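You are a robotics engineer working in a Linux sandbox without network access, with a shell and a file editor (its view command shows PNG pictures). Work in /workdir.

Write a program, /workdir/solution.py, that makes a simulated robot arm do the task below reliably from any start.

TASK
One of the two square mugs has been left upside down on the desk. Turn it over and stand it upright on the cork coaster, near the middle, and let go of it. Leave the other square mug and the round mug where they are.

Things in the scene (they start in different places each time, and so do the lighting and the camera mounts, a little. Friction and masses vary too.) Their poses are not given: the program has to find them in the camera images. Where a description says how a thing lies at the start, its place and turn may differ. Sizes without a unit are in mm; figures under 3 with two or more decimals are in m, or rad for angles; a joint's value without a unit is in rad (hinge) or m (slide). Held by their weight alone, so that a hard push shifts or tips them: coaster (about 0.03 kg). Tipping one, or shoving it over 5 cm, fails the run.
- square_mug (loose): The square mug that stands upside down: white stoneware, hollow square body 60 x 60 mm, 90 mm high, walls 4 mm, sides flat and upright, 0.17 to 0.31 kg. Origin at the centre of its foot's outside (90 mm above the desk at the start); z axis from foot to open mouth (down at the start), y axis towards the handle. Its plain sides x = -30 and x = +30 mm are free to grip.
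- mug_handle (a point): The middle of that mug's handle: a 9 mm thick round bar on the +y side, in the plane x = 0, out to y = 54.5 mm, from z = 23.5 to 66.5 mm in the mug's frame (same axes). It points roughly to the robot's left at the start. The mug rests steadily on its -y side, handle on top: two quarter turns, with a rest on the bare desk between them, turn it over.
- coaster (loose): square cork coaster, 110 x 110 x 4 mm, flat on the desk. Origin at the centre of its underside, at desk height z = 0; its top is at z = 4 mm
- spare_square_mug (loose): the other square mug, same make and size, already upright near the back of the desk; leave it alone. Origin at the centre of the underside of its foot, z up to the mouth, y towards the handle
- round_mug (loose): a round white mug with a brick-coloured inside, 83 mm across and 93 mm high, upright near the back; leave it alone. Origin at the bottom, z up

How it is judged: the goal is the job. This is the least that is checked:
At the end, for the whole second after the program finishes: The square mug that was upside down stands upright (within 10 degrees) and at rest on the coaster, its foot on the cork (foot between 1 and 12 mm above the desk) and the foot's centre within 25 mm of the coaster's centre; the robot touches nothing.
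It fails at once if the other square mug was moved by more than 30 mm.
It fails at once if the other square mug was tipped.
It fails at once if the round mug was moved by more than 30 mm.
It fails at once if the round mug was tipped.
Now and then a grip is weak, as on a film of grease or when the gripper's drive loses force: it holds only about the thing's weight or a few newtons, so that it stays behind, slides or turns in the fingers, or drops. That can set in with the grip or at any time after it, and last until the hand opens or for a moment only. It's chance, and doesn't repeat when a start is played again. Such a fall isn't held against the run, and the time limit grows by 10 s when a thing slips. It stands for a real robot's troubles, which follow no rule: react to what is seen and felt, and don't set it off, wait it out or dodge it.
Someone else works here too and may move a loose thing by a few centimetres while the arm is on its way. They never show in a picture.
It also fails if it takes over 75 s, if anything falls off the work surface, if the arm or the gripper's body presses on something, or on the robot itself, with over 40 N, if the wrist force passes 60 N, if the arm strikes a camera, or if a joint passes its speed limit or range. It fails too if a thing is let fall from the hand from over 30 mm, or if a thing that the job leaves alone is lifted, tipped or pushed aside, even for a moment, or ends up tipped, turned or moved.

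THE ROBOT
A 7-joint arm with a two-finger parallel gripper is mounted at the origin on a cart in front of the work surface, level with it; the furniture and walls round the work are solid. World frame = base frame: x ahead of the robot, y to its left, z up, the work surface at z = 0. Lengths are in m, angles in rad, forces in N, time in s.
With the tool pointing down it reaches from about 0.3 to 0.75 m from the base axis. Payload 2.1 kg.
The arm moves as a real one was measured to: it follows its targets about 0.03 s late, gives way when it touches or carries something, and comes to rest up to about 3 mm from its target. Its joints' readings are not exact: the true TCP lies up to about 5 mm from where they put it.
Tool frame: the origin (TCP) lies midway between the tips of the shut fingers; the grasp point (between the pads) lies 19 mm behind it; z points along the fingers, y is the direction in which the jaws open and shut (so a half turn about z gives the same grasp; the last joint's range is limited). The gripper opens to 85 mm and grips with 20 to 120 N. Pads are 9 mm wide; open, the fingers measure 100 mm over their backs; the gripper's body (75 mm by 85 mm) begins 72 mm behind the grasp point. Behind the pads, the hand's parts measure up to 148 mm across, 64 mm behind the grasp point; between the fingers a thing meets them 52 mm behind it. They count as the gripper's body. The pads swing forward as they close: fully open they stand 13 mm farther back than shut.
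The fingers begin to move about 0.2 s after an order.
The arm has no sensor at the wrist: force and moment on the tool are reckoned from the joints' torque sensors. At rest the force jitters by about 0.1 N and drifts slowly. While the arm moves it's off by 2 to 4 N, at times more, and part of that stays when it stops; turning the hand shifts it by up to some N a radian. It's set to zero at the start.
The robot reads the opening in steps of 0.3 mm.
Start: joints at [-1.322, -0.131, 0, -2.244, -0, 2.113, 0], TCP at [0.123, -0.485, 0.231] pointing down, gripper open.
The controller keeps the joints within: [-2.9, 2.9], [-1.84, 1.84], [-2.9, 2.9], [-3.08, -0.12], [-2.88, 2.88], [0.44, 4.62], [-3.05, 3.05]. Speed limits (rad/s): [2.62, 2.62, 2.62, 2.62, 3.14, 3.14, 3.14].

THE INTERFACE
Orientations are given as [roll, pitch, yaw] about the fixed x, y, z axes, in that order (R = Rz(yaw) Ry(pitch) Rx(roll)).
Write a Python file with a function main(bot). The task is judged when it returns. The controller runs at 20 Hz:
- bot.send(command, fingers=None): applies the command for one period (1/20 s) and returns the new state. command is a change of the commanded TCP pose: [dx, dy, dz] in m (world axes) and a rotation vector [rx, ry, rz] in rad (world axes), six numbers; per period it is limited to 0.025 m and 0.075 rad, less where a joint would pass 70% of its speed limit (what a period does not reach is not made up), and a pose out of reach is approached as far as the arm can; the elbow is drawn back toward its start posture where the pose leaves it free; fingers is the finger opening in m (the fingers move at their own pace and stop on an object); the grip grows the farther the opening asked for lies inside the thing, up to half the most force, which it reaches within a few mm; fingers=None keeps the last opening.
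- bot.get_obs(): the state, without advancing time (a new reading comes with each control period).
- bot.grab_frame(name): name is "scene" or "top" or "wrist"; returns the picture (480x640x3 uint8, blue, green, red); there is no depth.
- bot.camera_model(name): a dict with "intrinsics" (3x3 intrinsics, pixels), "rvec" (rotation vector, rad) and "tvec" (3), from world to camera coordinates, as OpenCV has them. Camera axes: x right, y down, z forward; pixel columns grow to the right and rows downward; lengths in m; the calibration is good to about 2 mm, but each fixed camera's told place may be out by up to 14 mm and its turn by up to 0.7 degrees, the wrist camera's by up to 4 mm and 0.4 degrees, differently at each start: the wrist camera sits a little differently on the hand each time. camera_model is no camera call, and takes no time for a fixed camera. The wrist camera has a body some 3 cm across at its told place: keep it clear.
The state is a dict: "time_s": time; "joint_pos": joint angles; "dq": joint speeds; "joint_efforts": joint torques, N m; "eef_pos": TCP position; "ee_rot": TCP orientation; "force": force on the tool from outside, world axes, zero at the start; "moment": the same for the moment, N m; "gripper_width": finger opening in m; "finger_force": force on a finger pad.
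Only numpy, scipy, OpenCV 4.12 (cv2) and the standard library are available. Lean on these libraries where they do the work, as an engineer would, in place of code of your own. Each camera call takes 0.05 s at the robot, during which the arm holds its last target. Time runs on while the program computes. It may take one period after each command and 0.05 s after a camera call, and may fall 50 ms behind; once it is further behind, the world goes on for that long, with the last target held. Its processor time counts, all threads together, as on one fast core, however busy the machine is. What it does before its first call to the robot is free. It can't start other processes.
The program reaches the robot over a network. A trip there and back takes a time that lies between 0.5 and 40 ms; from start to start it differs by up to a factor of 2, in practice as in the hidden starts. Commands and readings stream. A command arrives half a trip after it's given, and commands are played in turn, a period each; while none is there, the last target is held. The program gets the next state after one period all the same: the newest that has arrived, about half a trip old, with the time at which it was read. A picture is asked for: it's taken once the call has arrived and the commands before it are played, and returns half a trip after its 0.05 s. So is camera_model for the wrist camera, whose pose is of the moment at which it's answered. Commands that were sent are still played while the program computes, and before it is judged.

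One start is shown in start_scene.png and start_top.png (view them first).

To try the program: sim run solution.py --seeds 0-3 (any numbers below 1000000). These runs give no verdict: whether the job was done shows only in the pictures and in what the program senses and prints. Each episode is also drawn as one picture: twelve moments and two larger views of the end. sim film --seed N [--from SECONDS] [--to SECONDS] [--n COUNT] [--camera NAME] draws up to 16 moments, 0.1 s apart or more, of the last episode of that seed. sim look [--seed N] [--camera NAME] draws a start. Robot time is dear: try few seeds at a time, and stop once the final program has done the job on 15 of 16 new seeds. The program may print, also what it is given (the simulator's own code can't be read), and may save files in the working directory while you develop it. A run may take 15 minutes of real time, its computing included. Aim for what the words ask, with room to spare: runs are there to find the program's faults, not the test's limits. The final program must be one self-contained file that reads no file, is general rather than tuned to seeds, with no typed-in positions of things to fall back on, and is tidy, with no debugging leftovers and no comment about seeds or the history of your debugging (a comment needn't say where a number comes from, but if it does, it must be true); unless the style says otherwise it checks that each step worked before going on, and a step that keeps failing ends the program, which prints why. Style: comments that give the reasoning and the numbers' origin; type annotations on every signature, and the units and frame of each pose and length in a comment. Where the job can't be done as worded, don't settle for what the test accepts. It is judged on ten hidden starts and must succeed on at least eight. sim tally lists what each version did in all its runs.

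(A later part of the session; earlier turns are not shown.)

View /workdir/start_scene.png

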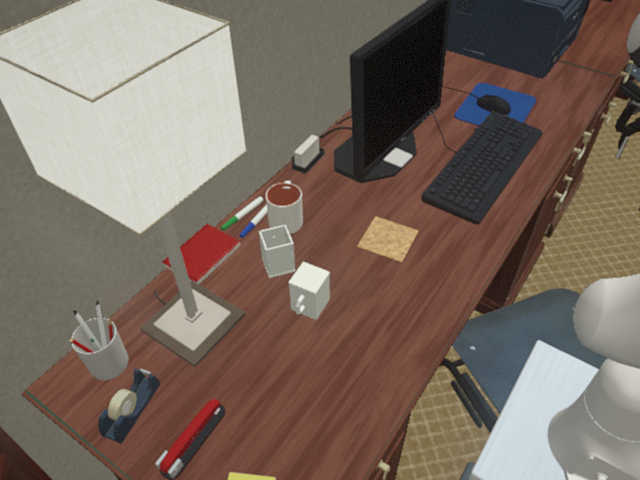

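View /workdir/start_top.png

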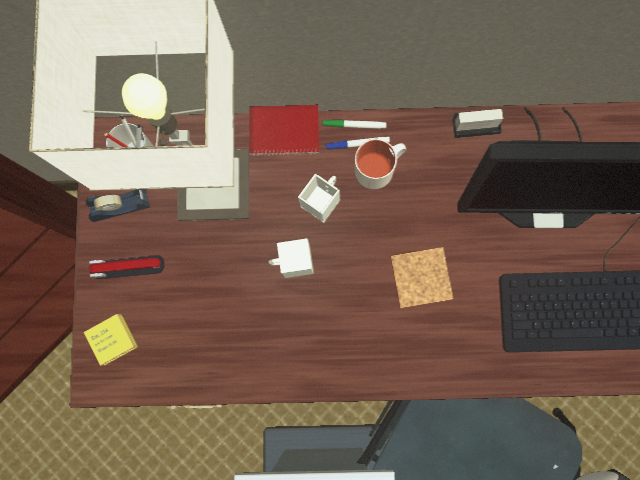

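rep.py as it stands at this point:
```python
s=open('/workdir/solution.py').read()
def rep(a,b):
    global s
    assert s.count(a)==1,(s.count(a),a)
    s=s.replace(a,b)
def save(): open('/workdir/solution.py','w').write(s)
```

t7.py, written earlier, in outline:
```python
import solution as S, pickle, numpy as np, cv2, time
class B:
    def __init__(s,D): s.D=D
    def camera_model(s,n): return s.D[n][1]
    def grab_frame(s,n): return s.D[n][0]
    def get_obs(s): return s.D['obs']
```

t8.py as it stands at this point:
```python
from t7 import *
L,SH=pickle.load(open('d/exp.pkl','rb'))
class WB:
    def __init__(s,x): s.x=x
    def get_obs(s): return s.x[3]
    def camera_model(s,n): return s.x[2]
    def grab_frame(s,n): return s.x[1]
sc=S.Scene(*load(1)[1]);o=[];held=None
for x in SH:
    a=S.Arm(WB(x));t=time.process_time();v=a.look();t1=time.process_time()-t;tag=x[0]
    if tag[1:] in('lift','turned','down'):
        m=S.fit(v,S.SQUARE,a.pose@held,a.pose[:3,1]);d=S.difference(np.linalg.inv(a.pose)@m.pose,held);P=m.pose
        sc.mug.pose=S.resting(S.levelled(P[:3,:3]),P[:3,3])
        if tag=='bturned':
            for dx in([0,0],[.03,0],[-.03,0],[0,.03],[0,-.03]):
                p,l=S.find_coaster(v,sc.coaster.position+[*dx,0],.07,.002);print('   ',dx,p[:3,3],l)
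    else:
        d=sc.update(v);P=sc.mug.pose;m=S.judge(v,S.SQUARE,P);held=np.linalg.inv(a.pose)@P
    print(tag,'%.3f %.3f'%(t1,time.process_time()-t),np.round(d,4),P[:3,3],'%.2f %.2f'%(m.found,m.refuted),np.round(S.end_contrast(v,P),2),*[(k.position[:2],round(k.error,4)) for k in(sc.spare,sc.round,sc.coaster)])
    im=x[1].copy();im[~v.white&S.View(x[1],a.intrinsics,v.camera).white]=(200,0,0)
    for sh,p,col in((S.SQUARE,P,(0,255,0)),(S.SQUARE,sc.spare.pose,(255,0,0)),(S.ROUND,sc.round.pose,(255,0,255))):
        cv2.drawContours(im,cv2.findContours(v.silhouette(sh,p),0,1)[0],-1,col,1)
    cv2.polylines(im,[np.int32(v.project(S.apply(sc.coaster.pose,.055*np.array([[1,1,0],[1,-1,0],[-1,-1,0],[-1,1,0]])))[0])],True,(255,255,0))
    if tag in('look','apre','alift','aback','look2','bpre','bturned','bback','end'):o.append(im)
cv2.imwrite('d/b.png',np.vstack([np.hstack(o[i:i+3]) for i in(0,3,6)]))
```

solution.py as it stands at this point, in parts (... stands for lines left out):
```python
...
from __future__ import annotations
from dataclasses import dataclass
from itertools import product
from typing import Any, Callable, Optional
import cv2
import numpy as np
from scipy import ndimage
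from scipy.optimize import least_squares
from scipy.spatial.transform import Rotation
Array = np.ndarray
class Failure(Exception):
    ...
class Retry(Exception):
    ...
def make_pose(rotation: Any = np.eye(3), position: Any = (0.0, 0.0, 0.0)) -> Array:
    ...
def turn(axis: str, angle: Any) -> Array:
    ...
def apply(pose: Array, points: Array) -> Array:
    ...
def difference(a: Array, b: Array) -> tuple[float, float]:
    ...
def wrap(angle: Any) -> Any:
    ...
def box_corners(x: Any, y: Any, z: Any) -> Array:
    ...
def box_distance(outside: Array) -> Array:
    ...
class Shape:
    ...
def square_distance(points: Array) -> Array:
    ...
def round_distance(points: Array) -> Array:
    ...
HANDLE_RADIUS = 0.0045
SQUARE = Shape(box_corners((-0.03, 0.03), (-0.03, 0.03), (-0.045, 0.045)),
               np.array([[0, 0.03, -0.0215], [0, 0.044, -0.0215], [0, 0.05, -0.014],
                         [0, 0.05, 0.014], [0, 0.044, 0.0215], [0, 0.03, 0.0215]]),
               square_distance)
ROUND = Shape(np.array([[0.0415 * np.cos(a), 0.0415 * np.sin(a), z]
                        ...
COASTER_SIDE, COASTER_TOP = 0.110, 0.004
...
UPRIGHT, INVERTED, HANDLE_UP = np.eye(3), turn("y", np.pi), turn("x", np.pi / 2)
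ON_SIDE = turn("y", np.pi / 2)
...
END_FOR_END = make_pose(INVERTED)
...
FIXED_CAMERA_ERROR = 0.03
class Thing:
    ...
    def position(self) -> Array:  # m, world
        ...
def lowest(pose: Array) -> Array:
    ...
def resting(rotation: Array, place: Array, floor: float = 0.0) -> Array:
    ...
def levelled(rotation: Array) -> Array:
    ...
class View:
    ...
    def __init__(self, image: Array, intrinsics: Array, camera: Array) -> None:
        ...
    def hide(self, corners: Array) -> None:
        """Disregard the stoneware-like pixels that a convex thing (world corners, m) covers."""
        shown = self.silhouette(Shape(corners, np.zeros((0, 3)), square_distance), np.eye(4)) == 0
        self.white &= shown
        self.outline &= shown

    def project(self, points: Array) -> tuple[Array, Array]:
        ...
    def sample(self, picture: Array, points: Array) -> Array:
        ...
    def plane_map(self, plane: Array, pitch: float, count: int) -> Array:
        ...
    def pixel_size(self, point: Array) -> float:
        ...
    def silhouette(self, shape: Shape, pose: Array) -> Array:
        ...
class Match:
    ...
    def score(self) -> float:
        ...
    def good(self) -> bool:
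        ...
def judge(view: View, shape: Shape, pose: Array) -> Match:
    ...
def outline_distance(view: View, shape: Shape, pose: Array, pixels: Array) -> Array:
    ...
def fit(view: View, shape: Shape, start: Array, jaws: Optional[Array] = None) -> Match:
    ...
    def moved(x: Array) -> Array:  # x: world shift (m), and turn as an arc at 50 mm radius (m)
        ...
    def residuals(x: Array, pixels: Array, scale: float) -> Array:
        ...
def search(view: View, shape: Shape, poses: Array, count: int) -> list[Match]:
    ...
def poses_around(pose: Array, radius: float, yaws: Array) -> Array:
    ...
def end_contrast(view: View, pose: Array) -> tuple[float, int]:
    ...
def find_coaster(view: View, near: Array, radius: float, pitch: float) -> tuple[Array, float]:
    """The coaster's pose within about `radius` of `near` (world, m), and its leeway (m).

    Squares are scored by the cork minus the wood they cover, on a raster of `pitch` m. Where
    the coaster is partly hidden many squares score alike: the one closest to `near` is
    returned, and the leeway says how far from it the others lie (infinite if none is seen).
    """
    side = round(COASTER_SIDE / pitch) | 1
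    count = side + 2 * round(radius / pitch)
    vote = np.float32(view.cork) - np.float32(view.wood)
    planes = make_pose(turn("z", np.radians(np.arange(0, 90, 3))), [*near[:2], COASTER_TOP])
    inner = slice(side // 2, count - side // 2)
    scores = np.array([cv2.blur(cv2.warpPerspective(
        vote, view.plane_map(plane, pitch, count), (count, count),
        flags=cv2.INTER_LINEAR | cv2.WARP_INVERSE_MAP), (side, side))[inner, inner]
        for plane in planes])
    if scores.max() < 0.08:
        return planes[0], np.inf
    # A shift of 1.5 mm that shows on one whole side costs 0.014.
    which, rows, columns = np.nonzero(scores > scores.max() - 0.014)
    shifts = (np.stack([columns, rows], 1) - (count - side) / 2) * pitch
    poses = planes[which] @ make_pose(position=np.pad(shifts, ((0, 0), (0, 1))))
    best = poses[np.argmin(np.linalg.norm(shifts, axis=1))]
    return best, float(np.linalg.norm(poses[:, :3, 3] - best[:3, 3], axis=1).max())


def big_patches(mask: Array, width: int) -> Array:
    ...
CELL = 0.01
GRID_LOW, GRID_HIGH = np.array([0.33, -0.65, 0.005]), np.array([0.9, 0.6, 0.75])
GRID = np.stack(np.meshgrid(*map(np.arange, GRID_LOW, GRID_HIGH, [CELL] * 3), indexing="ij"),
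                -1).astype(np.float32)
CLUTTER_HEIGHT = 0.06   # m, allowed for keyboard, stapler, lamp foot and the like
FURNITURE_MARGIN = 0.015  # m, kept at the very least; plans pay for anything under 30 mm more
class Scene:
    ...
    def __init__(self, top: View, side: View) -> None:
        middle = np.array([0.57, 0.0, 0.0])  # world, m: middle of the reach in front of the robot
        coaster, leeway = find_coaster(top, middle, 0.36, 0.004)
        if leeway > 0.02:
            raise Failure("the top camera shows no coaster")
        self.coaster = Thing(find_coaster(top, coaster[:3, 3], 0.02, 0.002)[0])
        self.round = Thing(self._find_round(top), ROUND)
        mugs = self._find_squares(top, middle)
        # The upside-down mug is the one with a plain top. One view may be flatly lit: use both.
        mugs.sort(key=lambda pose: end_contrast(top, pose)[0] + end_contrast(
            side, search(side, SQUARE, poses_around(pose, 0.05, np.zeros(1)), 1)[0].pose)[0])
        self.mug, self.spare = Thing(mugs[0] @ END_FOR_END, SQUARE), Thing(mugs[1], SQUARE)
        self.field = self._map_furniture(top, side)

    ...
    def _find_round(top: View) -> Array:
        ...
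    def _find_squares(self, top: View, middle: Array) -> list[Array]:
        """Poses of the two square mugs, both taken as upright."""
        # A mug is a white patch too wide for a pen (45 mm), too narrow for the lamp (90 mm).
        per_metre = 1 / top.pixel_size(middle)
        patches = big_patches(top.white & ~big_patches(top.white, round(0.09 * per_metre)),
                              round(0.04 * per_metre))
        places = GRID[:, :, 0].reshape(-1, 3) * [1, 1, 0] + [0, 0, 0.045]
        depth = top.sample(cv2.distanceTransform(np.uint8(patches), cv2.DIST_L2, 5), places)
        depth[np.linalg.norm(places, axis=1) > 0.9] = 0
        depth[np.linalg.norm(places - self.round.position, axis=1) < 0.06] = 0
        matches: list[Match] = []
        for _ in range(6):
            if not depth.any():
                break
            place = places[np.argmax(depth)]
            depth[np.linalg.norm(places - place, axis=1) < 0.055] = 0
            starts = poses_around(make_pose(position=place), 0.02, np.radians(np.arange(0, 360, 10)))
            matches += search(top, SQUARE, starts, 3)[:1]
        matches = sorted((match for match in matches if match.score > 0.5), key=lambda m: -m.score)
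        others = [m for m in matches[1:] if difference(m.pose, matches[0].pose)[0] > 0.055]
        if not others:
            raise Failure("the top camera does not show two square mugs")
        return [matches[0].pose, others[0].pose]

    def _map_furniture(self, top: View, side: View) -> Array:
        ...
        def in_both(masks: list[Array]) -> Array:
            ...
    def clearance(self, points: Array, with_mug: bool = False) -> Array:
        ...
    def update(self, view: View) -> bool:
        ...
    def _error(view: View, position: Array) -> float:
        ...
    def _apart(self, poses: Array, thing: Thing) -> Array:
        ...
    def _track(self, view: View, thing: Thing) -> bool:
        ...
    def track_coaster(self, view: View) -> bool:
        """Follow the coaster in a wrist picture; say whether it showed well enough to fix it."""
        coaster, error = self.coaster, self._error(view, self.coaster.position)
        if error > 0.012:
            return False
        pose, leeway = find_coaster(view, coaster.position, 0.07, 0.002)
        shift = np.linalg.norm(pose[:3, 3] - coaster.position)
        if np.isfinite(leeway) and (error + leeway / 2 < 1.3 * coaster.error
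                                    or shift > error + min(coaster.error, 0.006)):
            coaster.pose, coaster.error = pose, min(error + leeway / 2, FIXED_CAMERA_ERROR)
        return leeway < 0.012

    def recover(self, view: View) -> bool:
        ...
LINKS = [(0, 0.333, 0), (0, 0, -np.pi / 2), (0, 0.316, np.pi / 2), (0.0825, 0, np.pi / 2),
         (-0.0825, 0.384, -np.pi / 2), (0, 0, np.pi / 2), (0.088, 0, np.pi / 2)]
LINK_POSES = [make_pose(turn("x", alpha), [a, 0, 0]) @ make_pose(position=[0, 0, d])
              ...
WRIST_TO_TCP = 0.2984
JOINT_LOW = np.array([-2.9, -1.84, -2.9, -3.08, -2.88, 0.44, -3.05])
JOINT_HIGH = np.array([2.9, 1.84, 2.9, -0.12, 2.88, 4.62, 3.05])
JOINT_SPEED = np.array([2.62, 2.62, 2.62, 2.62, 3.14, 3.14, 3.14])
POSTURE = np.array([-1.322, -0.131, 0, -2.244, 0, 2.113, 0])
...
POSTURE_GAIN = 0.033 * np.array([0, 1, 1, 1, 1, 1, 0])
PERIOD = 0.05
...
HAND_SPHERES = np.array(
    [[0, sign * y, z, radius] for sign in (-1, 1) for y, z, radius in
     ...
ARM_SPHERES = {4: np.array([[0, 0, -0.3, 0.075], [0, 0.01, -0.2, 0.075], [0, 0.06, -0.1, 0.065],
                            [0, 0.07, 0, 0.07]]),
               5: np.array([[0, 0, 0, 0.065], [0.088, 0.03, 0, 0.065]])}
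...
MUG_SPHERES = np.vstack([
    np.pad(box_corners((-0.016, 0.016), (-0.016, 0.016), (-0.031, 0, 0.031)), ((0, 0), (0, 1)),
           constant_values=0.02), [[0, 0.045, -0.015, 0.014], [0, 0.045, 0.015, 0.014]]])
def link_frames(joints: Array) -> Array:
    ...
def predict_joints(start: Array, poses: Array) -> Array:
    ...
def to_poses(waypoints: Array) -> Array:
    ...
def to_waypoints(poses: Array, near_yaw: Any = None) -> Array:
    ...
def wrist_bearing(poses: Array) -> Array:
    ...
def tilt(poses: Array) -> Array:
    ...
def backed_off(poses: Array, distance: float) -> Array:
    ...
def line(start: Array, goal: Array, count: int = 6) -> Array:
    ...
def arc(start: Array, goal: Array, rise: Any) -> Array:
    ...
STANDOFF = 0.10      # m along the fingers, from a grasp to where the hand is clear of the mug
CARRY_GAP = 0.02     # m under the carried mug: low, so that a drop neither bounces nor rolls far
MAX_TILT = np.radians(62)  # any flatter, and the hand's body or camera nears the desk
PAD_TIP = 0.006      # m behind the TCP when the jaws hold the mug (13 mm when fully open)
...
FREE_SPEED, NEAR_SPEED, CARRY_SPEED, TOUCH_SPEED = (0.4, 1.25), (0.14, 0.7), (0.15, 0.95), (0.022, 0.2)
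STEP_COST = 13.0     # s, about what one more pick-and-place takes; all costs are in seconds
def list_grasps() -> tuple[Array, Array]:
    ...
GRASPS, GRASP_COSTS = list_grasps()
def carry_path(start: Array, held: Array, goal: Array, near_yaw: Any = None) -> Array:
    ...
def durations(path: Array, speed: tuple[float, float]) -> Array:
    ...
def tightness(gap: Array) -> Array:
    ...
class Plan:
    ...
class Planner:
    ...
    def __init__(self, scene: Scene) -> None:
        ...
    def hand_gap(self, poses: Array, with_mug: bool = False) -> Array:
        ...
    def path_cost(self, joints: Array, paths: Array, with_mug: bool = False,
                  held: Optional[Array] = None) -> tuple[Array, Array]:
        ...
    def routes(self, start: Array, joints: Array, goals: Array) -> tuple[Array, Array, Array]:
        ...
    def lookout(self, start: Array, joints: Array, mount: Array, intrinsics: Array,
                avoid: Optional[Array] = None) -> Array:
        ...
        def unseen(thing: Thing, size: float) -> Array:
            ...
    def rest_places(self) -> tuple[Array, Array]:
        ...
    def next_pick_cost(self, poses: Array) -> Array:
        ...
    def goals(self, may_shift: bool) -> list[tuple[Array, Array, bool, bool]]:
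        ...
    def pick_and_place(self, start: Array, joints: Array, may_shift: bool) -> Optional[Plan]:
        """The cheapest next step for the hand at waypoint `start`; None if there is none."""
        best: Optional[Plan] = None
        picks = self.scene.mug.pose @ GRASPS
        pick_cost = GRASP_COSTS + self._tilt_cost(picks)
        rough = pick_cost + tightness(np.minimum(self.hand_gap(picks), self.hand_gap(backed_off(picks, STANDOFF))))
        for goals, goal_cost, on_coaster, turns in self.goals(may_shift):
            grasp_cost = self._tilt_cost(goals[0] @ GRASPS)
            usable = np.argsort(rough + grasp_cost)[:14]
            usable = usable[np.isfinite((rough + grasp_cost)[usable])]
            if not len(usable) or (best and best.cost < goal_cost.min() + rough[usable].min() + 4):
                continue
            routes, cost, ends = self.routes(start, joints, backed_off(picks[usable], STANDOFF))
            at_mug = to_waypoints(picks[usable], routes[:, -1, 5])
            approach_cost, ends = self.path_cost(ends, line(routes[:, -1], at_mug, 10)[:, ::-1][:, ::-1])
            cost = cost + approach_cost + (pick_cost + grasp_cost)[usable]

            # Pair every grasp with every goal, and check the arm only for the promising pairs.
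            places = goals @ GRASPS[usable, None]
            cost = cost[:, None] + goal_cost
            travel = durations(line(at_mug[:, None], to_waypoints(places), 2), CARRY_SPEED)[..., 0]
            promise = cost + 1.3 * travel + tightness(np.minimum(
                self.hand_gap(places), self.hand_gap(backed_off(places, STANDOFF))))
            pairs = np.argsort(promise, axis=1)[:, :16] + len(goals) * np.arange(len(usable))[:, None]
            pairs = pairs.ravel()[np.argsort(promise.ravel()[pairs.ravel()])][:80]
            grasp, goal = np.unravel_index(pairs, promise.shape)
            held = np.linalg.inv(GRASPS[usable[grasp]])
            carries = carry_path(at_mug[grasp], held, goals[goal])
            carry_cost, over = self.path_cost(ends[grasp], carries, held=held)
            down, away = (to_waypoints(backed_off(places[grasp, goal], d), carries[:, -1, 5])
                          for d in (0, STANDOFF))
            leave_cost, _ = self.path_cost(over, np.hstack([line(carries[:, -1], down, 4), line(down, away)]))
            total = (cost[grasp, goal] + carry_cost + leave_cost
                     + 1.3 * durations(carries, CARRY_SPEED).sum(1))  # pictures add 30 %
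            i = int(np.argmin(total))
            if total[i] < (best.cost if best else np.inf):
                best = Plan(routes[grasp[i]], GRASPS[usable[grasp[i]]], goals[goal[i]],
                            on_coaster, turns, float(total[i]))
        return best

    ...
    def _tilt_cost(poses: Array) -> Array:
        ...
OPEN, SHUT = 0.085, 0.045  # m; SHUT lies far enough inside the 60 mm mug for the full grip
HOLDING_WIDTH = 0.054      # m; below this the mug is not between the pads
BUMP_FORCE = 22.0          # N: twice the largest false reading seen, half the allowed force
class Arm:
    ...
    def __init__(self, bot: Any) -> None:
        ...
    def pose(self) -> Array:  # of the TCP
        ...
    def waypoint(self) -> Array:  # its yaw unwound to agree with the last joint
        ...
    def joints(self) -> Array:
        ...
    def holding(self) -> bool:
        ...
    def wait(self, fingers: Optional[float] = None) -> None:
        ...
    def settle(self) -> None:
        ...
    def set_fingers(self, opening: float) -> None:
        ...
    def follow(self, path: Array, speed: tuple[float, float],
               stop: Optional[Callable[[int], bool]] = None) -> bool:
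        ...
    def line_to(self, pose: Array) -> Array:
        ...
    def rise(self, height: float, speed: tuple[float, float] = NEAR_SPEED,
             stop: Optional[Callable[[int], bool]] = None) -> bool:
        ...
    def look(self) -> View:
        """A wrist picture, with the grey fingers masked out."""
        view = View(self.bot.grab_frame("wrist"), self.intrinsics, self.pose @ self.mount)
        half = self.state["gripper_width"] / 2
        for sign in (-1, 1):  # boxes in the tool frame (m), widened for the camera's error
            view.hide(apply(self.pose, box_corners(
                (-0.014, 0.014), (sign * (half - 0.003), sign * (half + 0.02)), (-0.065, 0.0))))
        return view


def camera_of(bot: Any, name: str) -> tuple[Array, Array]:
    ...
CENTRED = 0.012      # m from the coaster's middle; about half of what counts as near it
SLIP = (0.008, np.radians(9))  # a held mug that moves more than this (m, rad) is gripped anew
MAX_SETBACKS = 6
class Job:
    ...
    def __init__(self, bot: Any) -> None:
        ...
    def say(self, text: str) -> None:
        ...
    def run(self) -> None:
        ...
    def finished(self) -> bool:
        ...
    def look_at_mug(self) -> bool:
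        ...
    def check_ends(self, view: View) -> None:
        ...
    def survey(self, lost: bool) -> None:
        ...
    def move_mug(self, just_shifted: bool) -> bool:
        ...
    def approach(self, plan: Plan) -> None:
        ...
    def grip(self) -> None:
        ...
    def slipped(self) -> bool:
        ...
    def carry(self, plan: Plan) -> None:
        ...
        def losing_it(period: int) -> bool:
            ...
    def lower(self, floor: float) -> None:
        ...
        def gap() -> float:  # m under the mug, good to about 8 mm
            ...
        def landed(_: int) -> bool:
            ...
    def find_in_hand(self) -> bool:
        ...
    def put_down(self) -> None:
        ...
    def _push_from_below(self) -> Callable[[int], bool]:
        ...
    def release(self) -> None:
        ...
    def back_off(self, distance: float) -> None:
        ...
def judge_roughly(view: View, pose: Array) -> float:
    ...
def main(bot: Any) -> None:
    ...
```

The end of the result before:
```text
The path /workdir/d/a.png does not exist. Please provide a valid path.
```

```bash
cd /workdir; python3 - <<'E'
from rep import *
import rep as R
a=R.s.index("        # A mug is a white patch too wide");b=R.s.index("        matches = sorted((match for match in matches if match.score")
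R.s=R.s[:a]+'''        # Try the spots that are most like a mug: white over 50 mm, but not over 130 mm.
        small, large = (cv2.blur(np.float32(top.white), (round(width / top.pixel_size(middle)),) * 2)
                        for width in (0.05, 0.13))
        places = GRID[:, :, 0].reshape(-1, 3) * [1, 1, 0] + [0, 0, 0.045]
        likeness = top.sample(small - large, places)
        matches: list[Match] = []
        for _ in range(8):
            place = places[np.argmax(likeness)]
            likeness[np.linalg.norm(places - place, axis=1) < 0.06] = -1
            starts = poses_around(make_pose(position=place), 0.03, np.radians(np.arange(0, 360, 10)))
            starts = starts[np.linalg.norm(starts[:, :3, 3] - self.round.position, axis=1) > 0.06]
            matches += search(top, SQUARE, starts, 4)[:1]
'''+R.s[b:]
save()
E
OMP_NUM_THREADS=1 python3 t7.py; sed -i 's/np.round(d,4)/np.round(np.float64(d),4)/' t8.py;OMP_NUM_THREADS=1 python3 t8.py
```

View /workdir/d/b.png

View /workdir/d/a.png

```text
0 0.54 [0.544 0.001 0.045] [0.709 0.039 0.045] [ 0.772 -0.208  0.046] [ 0.554 -0.16   0.004] [[0.01, 0.01], [0.53, 0.32]] [1.0, 1.0, 0.96] [0.58  0.07  0.355] [0.9   0.34  0.695]
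1 0.48 [0.479 0.189 0.045] [0.676 0.008 0.045] [ 0.717 -0.105  0.046] [ 0.502 -0.213  0.004] [[0.01, 0.01], [0.53, 0.23]] [1.0, 0.92, 0.71] [0.57  0.08  0.355] [0.9   0.36  0.685]
2 0.59 [ 0.597 -0.07   0.045] [0.704 0.007 0.045] [ 0.715 -0.134  0.046] [ 0.423 -0.172  0.004] [[0.0, 0.05], [0.53, 0.4]] [1.0, 1.0, 0.96] [0.58  0.07  0.355] [0.9   0.35  0.695]
3 0.52 [ 0.497 -0.125  0.045] [ 0.715 -0.012  0.045] [ 0.709 -0.152  0.046] [ 0.433 -0.243  0.004] [[0.0, 0.03], [0.52, 0.29]] [1.0, 1.0, 0.94] [0.57  0.08  0.355] [0.9   0.35  0.715]
4 0.57 [ 0.519 -0.064  0.045] [0.691 0.006 0.045] [ 0.709 -0.173  0.046] [ 0.464 -0.211  0.004] [[0.0, 0.03], [0.54, 0.39]] [1.0, 1.0, 0.97] [0.57  0.08  0.355] [0.9   0.35  0.695]
5 0.6 [0.471 0.076 0.045] [0.593 0.174 0.045] [ 0.734 -0.124  0.046] [ 0.434 -0.217  0.004] [[0.0, 0.0], [0.4, 0.23]] [1.0, 1.0, 0.64] [0.58  0.07  0.355] [0.9   0.35  0.675]
6 0.55 [ 0.514 -0.051  0.045] [0.712 0.006 0.045] [ 0.699 -0.141  0.046] [ 0.51  -0.259  0.004] [[0.0, 0.03], [0.53, 0.24]] [1.0, 0.93, 0.7] [0.57  0.08  0.355] [0.9   0.36  0.695]
7 0.55 [ 0.479 -0.113  0.045] [0.693 0.009 0.045] [ 0.709 -0.203  0.046] [ 0.492 -0.297  0.004] [[0.02, 0.03], [0.35, 0.35]] [1.0, 1.0, 0.77] [0.58  0.07  0.355] [0.9   0.34  0.695]
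8 0.56 [0.453 0.035 0.045] [0.563 0.092 0.045] [ 0.714 -0.205  0.046] [ 0.539 -0.182  0.004] [[0.0, 0.02], [0.53, 0.33]] [1.0, 1.0, 0.99] [0.58  0.07  0.355] [0.9   0.35  0.675]
9 0.57 [0.646 0.061 0.045] [0.751 0.058 0.045] [ 0.757 -0.191  0.046] [ 0.567 -0.277  0.004] [[0.0, 0.02], [0.47, 0.21]] [1.0, 1.0, 0.93] [0.58  0.08  0.355] [0.9   0.36  0.685]
look 0.007 0.150 1.0 [0.496 0.168 0.045] 0.75 0.06 [0. 0.] (array([ 0.695, -0.015]), 0.0072) (array([ 0.717, -0.105]), 0.03) (array([ 0.519, -0.239]), 0.008)
apre 0.005 0.018 1.0 [0.492 0.175 0.046] 1.00 0.00 [ 0.01 -1.  ] (array([ 0.695, -0.015]), 0.0072) (array([ 0.717, -0.105]), 0.03) (array([ 0.519, -0.239]), 0.008)
amid 0.005 0.016 1.0 [0.493 0.173 0.045] 1.00 0.00 [ 0.02 -1.  ] (array([ 0.695, -0.015]), 0.0072) (array([ 0.717, -0.105]), 0.03) (array([ 0.519, -0.239]), 0.008)
aat 0.005 0.017 1.0 [0.492 0.174 0.046] 0.79 0.01 [ 0.03 -1.  ] (array([ 0.695, -0.015]), 0.0072) (array([ 0.717, -0.105]), 0.03) (array([ 0.519, -0.239]), 0.008)
agrip 0.006 0.018 1.0 [0.496 0.175 0.046] 0.58 0.02 [0. 0.] (array([ 0.695, -0.015]), 0.0072) (array([ 0.717, -0.105]), 0.03) (array([ 0.519, -0.239]), 0.008)
alift 0.006 0.015 [0.    0.004] [0.495 0.174 0.074] 0.58 0.02 [0. 0.] (array([ 0.695, -0.015]), 0.0072) (array([ 0.717, -0.105]), 0.03) (array([ 0.519, -0.239]), 0.008)
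aturned 0.005 0.014 [0.001 0.004] [0.453 0.019 0.079] 0.58 0.05 [0. 0.] (array([ 0.695, -0.015]), 0.0072) (array([ 0.717, -0.105]), 0.03) (array([ 0.519, -0.239]), 0.008)
adown 0.005 0.018 [0.001 0.012] [0.453 0.02  0.032] 0.56 0.07 [0. 0.] (array([ 0.695, -0.015]), 0.0072) (array([ 0.717, -0.105]), 0.03) (array([ 0.519, -0.239]), 0.008)
aopen 0.005 0.020 1.0 [0.453 0.019 0.032] 0.78 0.00 [ 0.02 -1.  ] (array([ 0.695, -0.015]), 0.0072) (array([ 0.717, -0.105]), 0.03) (array([ 0.519, -0.239]), 0.008)
aback 0.005 0.021 1.0 [0.454 0.017 0.032] 1.00 0.00 [ 0.03 -1.  ] (array([ 0.695, -0.015]), 0.0072) (array([ 0.717, -0.105]), 0.03) (array([ 0.519, -0.239]), 0.008)
look2 0.005 0.028 1.0 [0.456 0.015 0.03 ] 0.89 0.00 [0. 0.] (array([ 0.695, -0.015]), 0.0072) (array([ 0.717, -0.105]), 0.03) (array([ 0.519, -0.239]), 0.0079)
bpre 0.005 0.033 1.0 [0.45  0.018 0.033] 1.00 0.00 [0.45 1.  ] (array([ 0.695, -0.015]), 0.0072) (array([ 0.738, -0.142]), 0.0219) (array([ 0.519, -0.239]), 0.0079)
bmid 0.006 0.017 1.0 [0.45  0.017 0.033] 1.00 0.00 [0.48 1.  ] (array([ 0.695, -0.015]), 0.0072) (array([ 0.738, -0.142]), 0.0219) (array([ 0.519, -0.239]), 0.0079)
bat 0.006 0.018 1.0 [0.45  0.018 0.033] 0.80 0.02 [0.49 1.  ] (array([ 0.695, -0.015]), 0.0072) (array([ 0.738, -0.142]), 0.0219) (array([ 0.519, -0.239]), 0.0079)
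bgrip 0.005 0.017 1.0 [0.448 0.017 0.033] 0.58 0.04 [0. 0.] (array([ 0.695, -0.015]), 0.0072) (array([ 0.738, -0.142]), 0.0219) (array([ 0.519, -0.239]), 0.0079)
blift 0.005 0.014 [0.    0.013] [0.447 0.017 0.061] 0.53 0.03 [0. 0.] (array([ 0.695, -0.015]), 0.0072) (array([ 0.738, -0.142]), 0.0219) (array([ 0.519, -0.239]), 0.0079)
    [0, 0] [ 0.519 -0.239  0.004] inf
    [0.03, 0] [ 0.549 -0.239  0.004] inf
    [-0.03, 0] [ 0.489 -0.239  0.004] inf
    [0, 0.03] [ 0.519 -0.209  0.004] inf
    [0, -0.03] [ 0.519 -0.269  0.004] inf
bturned 0.005 0.039 [0.002 0.017] [ 0.499 -0.209  0.095] 0.59 0.04 [0. 0.] (array([ 0.695, -0.015]), 0.0072) (array([ 0.738, -0.142]), 0.0219) (array([ 0.519, -0.239]), 0.0079)
bdown 0.005 0.015 [0.002 0.013] [ 0.5   -0.209  0.046] 0.59 0.04 [0. 0.] (array([ 0.695, -0.015]), 0.0072) (array([ 0.738, -0.142]), 0.0219) (array([ 0.519, -0.239]), 0.0079)
bopen 0.006 0.024 1.0 [ 0.499 -0.211  0.048] 0.81 0.04 [0.47 1.  ] (array([ 0.695, -0.015]), 0.0072) (array([ 0.738, -0.142]), 0.0219) (array([ 0.508, -0.236]), 0.0187)
bback 0.005 0.022 1.0 [ 0.499 -0.213  0.048] 1.00 0.00 [0.37 1.  ] (array([ 0.695, -0.015]), 0.0072) (array([ 0.738, -0.142]), 0.0219) (array([ 0.508, -0.236]), 0.0054)
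end 0.006 0.035 1.0 [ 0.502 -0.217  0.046] 0.97 0.00 [0.47 1.  ] (array([ 0.695, -0.015]), 0.0072) (array([ 0.729, -0.128]), 0.0059) (array([ 0.511, -0.237]), 0.0064)
```

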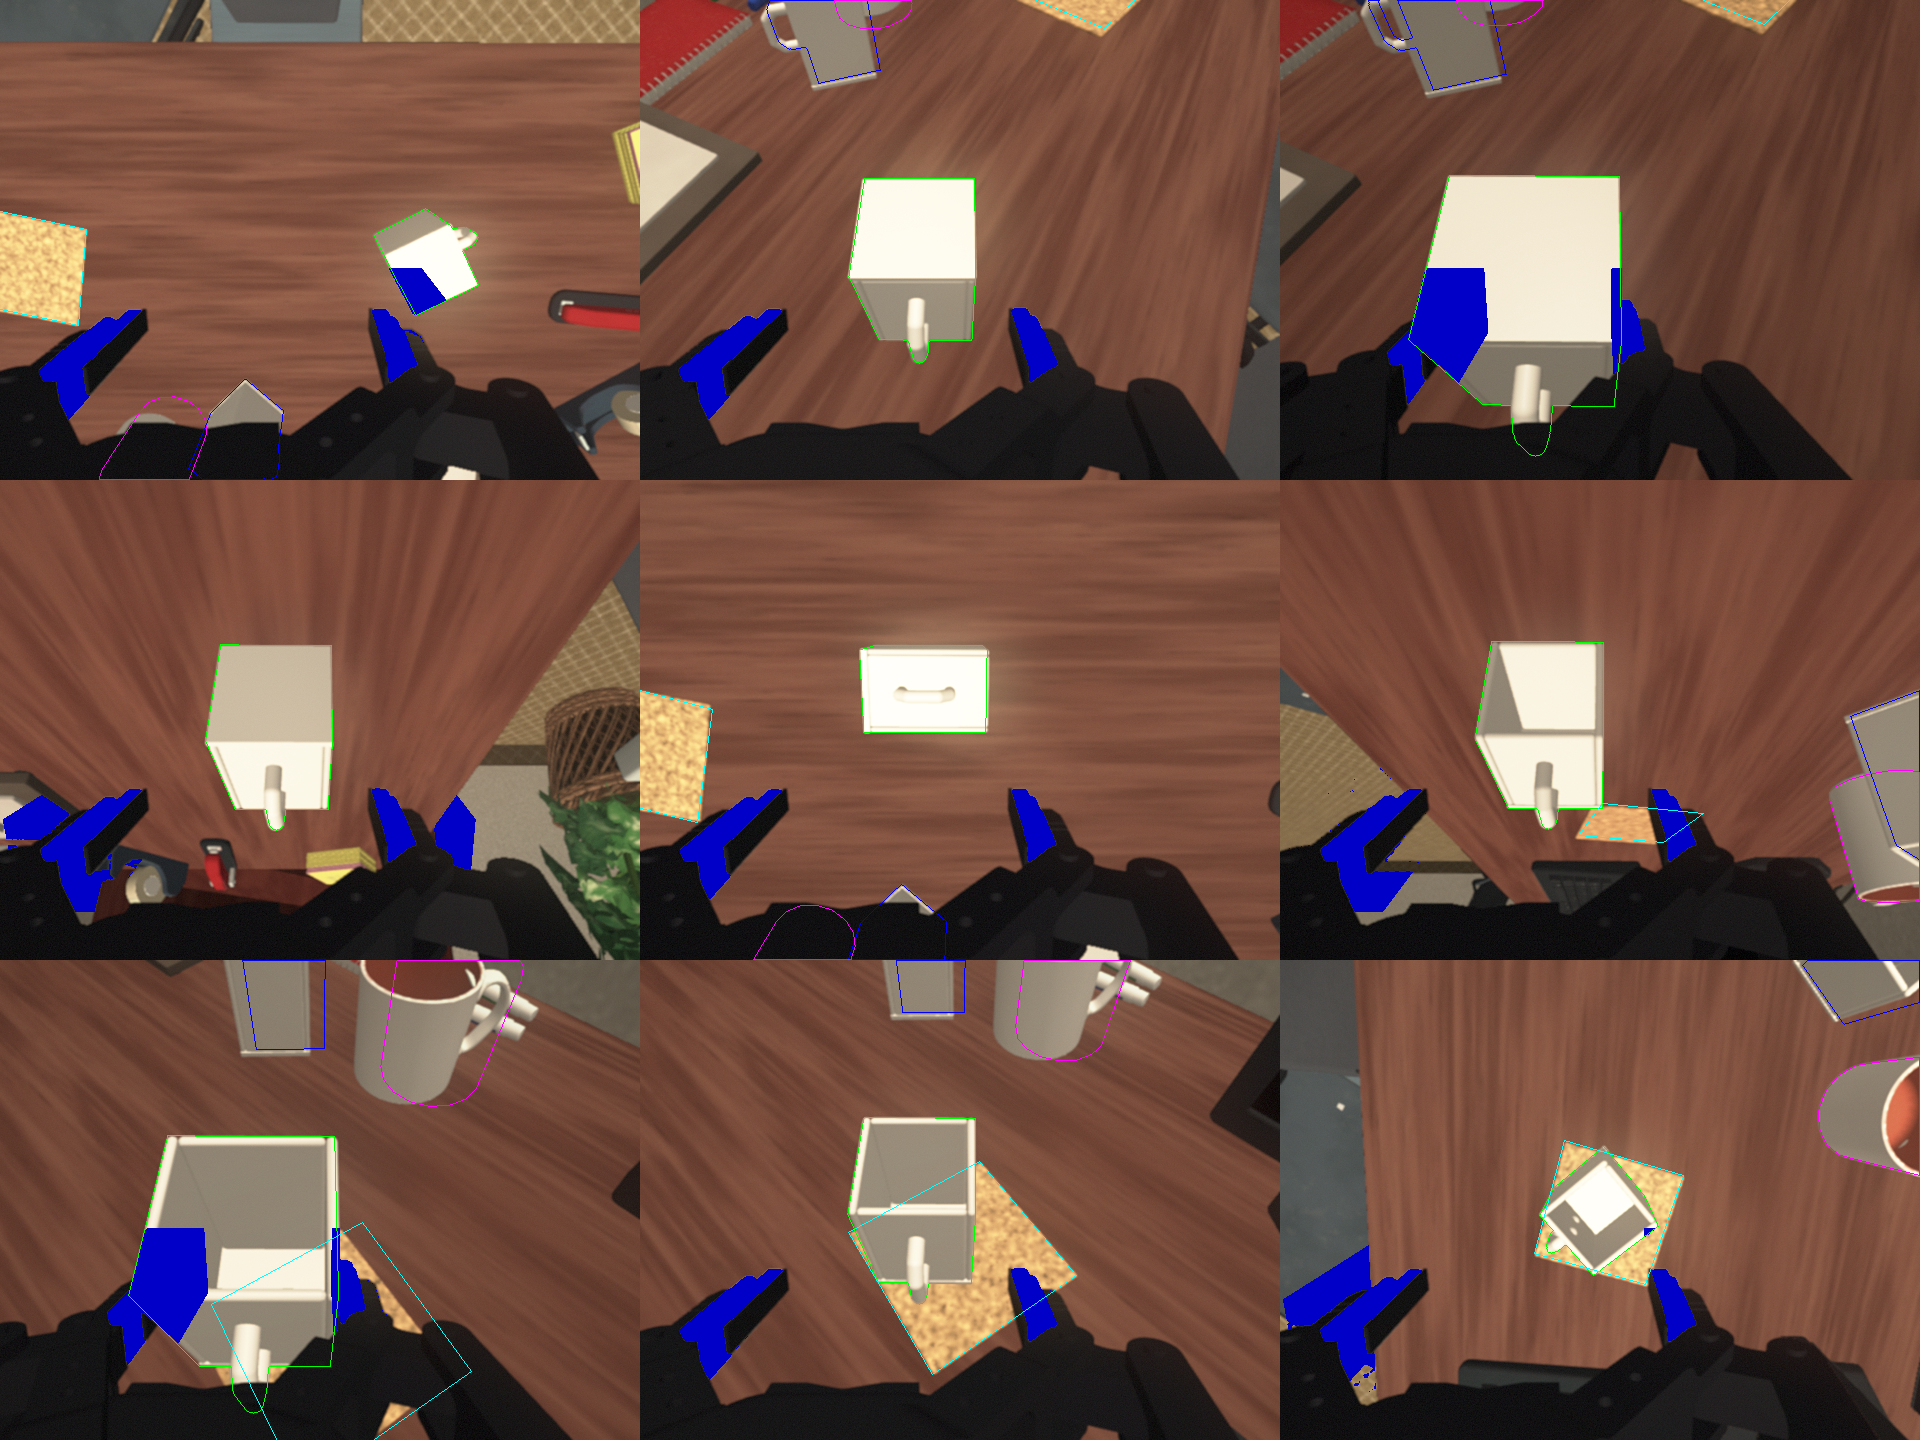

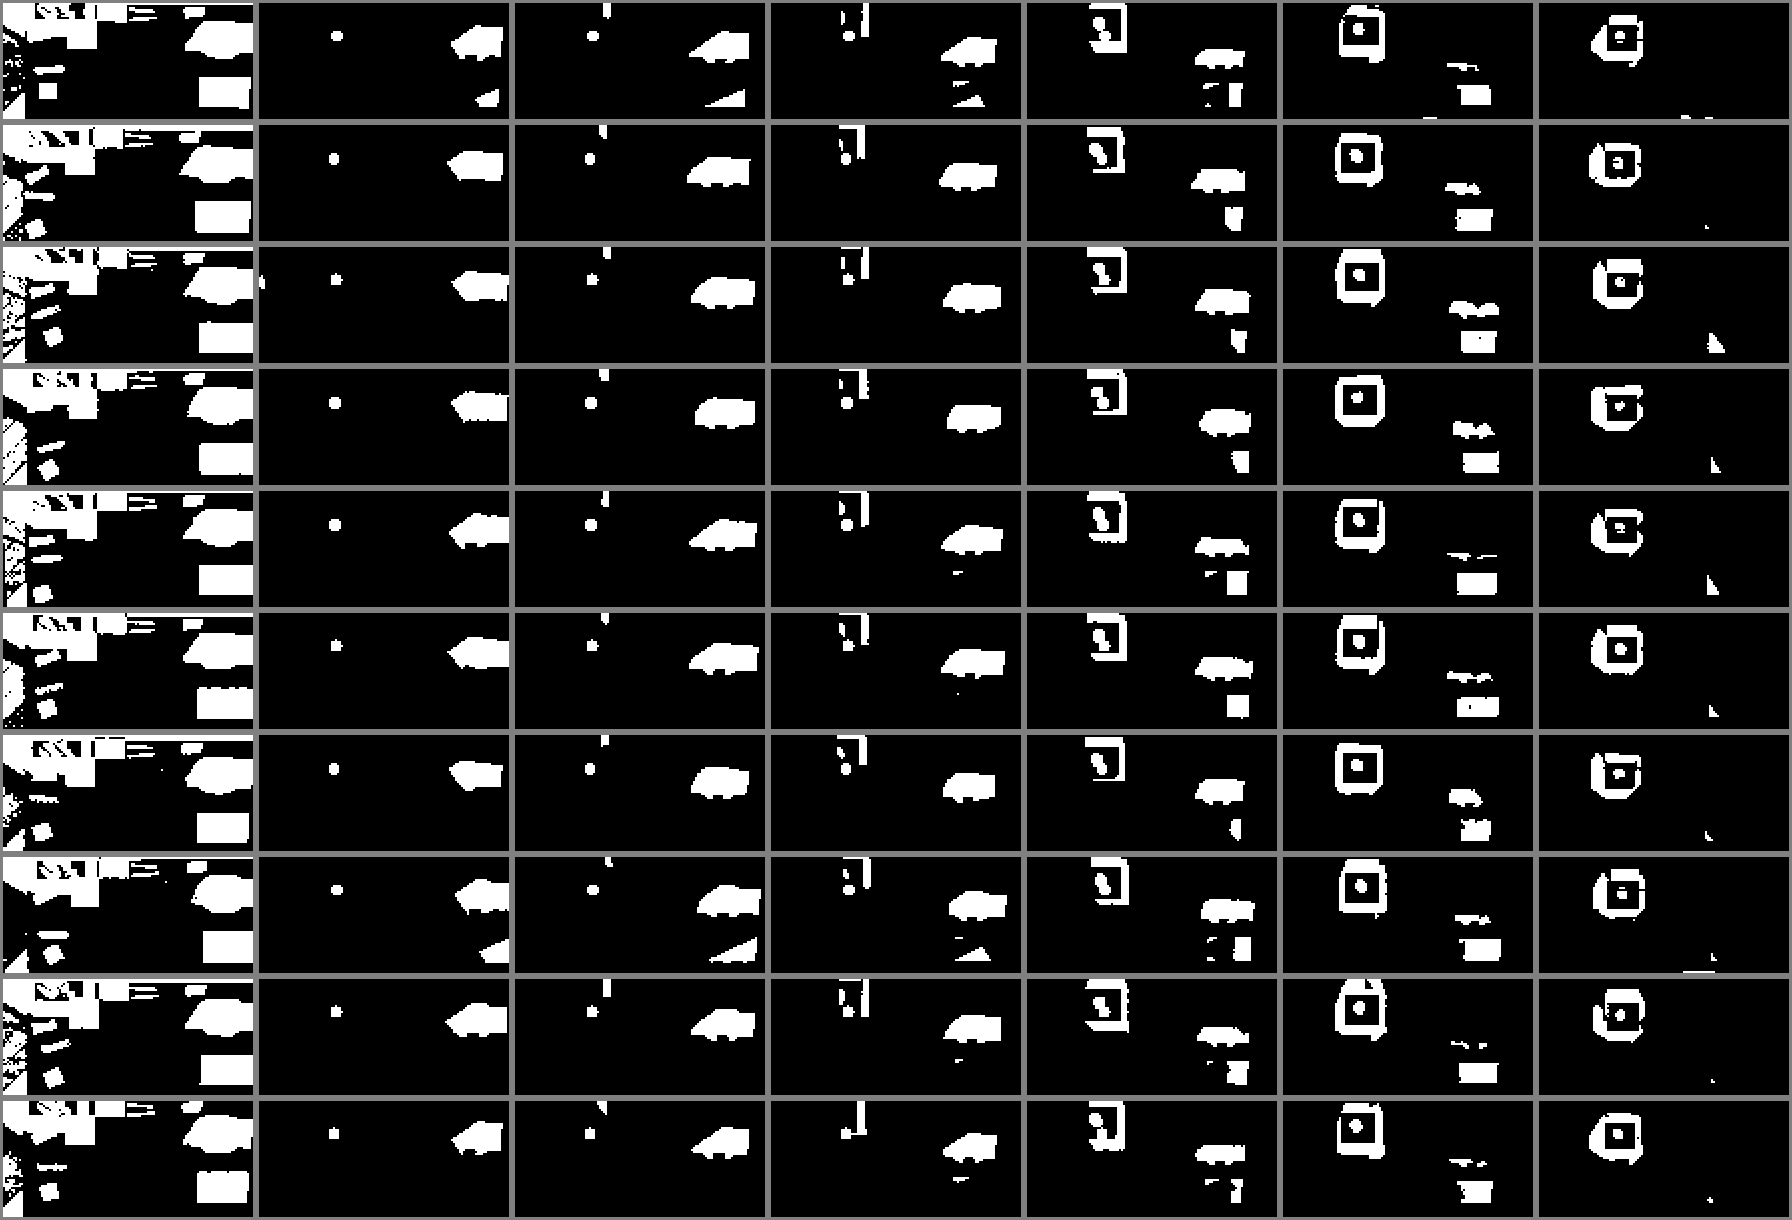

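```bash
cd /workdir; python3 - <<'E'
from rep import *
rep('''        """Disregard the stoneware-like pixels that a convex thing (world corners, m) covers."""''','''        """Draw no conclusions on mugs from pixels that a convex thing (world corners, m) covers."""''')
rep('''        self.outline &= shown
''','''        self.ground &= shown
        self.outline &= shown
''')
rep('''        half = self.state["gripper_width"] / 2
''','''        half = self.state["gripper_width"] / 2
        tip = 0.001 - 0.013 * (2 * half / OPEN) ** 2  # the pads swing back as they open
''')
rep("(-0.014, 0.014), (sign * (half - 0.003), sign * (half + 0.02)), (-0.065, 0.0))))","(-0.01, 0.01), (sign * (half - 0.002), sign * (half + 0.018)), (-0.065, tip))))")
rep('''"""The coaster's pose within about `radius` of `near` (world, m), and its leeway (m).''','''"""The coaster's pose within about `radius` (m) of the pose `near`, and its leeway (m).''')
rep('''    planes = make_pose(turn("z", np.radians(np.arange(0, 90, 3))), [*near[:2], COASTER_TOP])
''','''    yaws = np.radians(np.arange(-45, 45, 3))
    planes = near @ make_pose(turn("z", yaws))
''')
rep('''    if scores.max() < 0.08:
        return planes[0], np.inf''','''    if scores.max() < 0.025:
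        return near, np.inf''')
rep("    best = poses[np.argmin(np.linalg.norm(shifts, axis=1))]","    best = poses[np.argmin(np.linalg.norm(shifts, axis=1) + 0.03 * abs(yaws[which]))]")
rep("np.array([0.57, 0.0, 0.0])","np.array([0.57, 0.0, COASTER_TOP])")
rep("find_coaster(top, middle, 0.36, 0.004)","find_coaster(top, make_pose(position=middle), 0.36, 0.004)")
rep("find_coaster(top, coaster[:3, 3], 0.02","find_coaster(top, coaster, 0.02")
rep("find_coaster(view, coaster.position, 0.07","find_coaster(view, coaster.pose, 0.07")
rep("line(routes[:, -1], at_mug, 10)[:, ::-1][:, ::-1])","line(routes[:, -1], at_mug, 10))")
save()
E
sed -i 's/S.find_coaster(v,sc.coaster.position+\[\*dx,0\]/S.find_coaster(v,S.make_pose(position=[*dx,0])@sc.coaster.pose/' t8.py; OMP_NUM_THREADS=1 python3 t8.py | cut -c1-90
cat > t9.py <<'E'
from t7 import *
import sys
def chain(b,sc,verbose=True):
    arm=S.Arm(b);P=S.Planner(sc);w=arm.waypoint;q=arm.joints;txt=[]
    def go(path):
        nonlocal w,q
        q=S.predict_joints(q,S.to_poses(path)[None])[0,-1];T=S.to_poses(path[-1]);w=S.to_waypoints(T,S.wrist_bearing(T)-q[6])
        assert abs(w[5]-path[-1,5])<1e-6,(w,path[-1],q)
    t=time.process_time();p=P.lookout(w,q,arm.mount,arm.intrinsics);txt.append(f'look {np.round(p[-1],2)} cpu {time.process_time()-t:.2f}');go(p)
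    v=S.View(np.zeros((480,640,3),np.uint8),arm.intrinsics,S.to_poses(w)@arm.mount)
    for k in(sc.mug,sc.spare,sc.round,sc.coaster):
        uv=v.project(k.position)[0];ok=0<uv[0]<640 and 0<uv[1]<330
        if ok:k.error=sc._error(v,k.position)
        txt[-1]+=' %d'%ok
    sh=False;n=0
    for n in range(1,6):
        t=time.process_time();pl=P.pick_and_place(w,q,not sh) or (P.pick_and_place(w,q,True) if sh else None);t=time.process_time()-t
        if pl is None: txt.append('NO PLAN');n=9;break
        pk=sc.mug.pose@pl.grasp;pc=pl.goal@pl.grasp;go(pl.route);go(S.line(w,S.to_waypoints(pk,w[5]),10));q1=q;w1=w
        c=S.carry_path(w,np.linalg.inv(pl.grasp),pl.goal);go(c);q2=q;go(S.line(w,S.to_waypoints(S.backed_off(pc,.1),w[5])))
        txt.append(f'  {"coaster" if pl.on_coaster else "turn" if pl.turns else "shift"} cost {pl.cost:.1f} cpu {t:.2f} pick {w1[[0,1,4,5]].round(2)} place {c[-1,[0,1,4,5]].round(2)} gaps {P.hand_gap(pk):.3f} {P.hand_gap(pc):.3f} jaw {abs(pl.grasp[:3,1]).argmax()} tcp {pl.grasp[:3,3]} q7 {q1[6]:.1f} {q2[6]:.1f}')
        sc.mug.pose=pl.goal;sh=not pl.turns
        if pl.on_coaster:
            try:p=P.lookout(w,q,arm.mount,arm.intrinsics);txt.append(f'  end look {p[-1].round(2)}')
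            except S.Failure as e: txt.append('NO END LOOK');n=8
            break
    return n,'\n'.join(txt)
if __name__=='__main__':
    for i in range(10):
        b,V=load(i);print(i,chain(b,S.Scene(*V))[1])
    L,SH=pickle.load(open('d/exp.pkl','rb'))
    T=np.array([x[0] for x in L])[::4];q=np.array([x[1]['joint_pos'] for x in L])[::4]
    e=S.predict_joints(q[0],T[None])[0]-q;print(np.nanmax(abs(e),0),np.nanstd(e,0))
E
OMP_NUM_THREADS=1 python3 t9.py
```

```text
look 0.007 0.116 1.0 [0.495 0.168 0.045] 0.85 0.00 [0. 0.] (array([ 0.695, -0.015]), 0.007
apre 0.005 0.018 1.0 [0.492 0.175 0.046] 1.00 0.00 [ 0.01 -1.  ] (array([ 0.695, -0.015]),
amid 0.006 0.017 1.0 [0.493 0.173 0.045] 1.00 0.00 [ 0.02 -1.  ] (array([ 0.695, -0.015]),
aat 0.005 0.017 1.0 [0.492 0.174 0.046] 0.82 0.01 [ 0.03 -1.  ] (array([ 0.695, -0.015]), 
agrip 0.005 0.016 1.0 [0.496 0.175 0.046] 0.63 0.00 [ 0.03 -1.  ] (array([ 0.695, -0.015])
alift 0.007 0.021 [0.    0.005] [0.495 0.174 0.074] 0.62 0.00 [ 0.03 -1.  ] (array([ 0.695
aturned 0.006 0.019 [0.001 0.003] [0.453 0.019 0.079] 0.62 0.00 [ 0.02 -1.  ] (array([ 0.6
adown 0.005 0.018 [0.001 0.012] [0.453 0.021 0.032] 0.61 0.00 [ 0.02 -1.  ] (array([ 0.695
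aopen 0.005 0.020 1.0 [0.453 0.019 0.032] 0.81 0.00 [ 0.02 -1.  ] (array([ 0.695, -0.015])
aback 0.006 0.025 1.0 [0.454 0.017 0.032] 1.00 0.00 [ 0.03 -1.  ] (array([ 0.695, -0.015])
look2 0.005 0.028 1.0 [0.456 0.015 0.03 ] 0.89 0.00 [0. 0.] (array([ 0.695, -0.015]), 0.00
bpre 0.005 0.031 1.0 [0.45  0.018 0.033] 1.00 0.00 [0.45 1.  ] (array([ 0.695, -0.015]), 0
bmid 0.005 0.016 1.0 [0.45  0.017 0.033] 1.00 0.00 [0.48 1.  ] (array([ 0.695, -0.015]), 0
bat 0.005 0.017 1.0 [0.45  0.018 0.033] 0.83 0.00 [0.49 1.  ] (array([ 0.695, -0.015]), 0.
bgrip 0.005 0.018 1.0 [0.448 0.017 0.033] 0.63 0.00 [0.48 1.  ] (array([ 0.695, -0.015]), 
blift 0.005 0.015 [0.   0.01] [0.447 0.017 0.061] 0.58 0.00 [0.49 1.  ] (array([ 0.695, -0
    [0, 0] [ 0.51  -0.235  0.004] 0.03657595416692751
    [0.03, 0] [ 0.509 -0.234  0.004] 0.038052595180880895
    [-0.03, 0] [ 0.506 -0.236  0.004] 0.03805259518088086
    [0, 0.03] [ 0.513 -0.207  0.004] 0.034
    [0, -0.03] [ 0.507 -0.239  0.004] 0.04399999999999999
bturned 0.005 0.042 [0.002 0.017] [ 0.5   -0.209  0.095] 0.64 0.00 [0.46 1.  ] (array([ 0.
bdown 0.005 0.015 [0.002 0.017] [ 0.5   -0.209  0.046] 0.64 0.00 [0.46 1.  ] (array([ 0.69
bopen 0.005 0.022 1.0 [ 0.499 -0.211  0.048] 0.84 0.00 [0.47 1.  ] (array([ 0.695, -0.015]
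bback 0.006 0.022 1.0 [ 0.499 -0.213  0.048] 1.00 0.00 [0.37 1.  ] (array([ 0.695, -0.015]
end 0.005 0.034 1.0 [ 0.502 -0.217  0.046] 1.00 0.00 [0.47 1.  ] (array([ 0.695, -0.015]),
Traceback (most recent call last):
  File "/workdir/t9.py", line 30, in <module>
    b,V=load(i);print(i,chain(b,S.Scene(*V))[1])
                        ~~~~~^^^^^^^^^^^^^^^
  File "/workdir/t9.py", line 9, in chain
    t=time.process_time();p=P.lookout(w,q,arm.mount,arm.intrinsics);txt.append(f'look {np.round(p[-1],2)} cpu {time.process_time()-t:.2f}');go(p)
                            ~~~~~~~~~^^^^^^^^^^^^^^^^^^^^^^^^^^^^^^
  File "/workdir/solution.py", line 806, in lookout
    raise Failure("no free way to a view of the mug")
solution.Failure: no free way to a view of the mug
```

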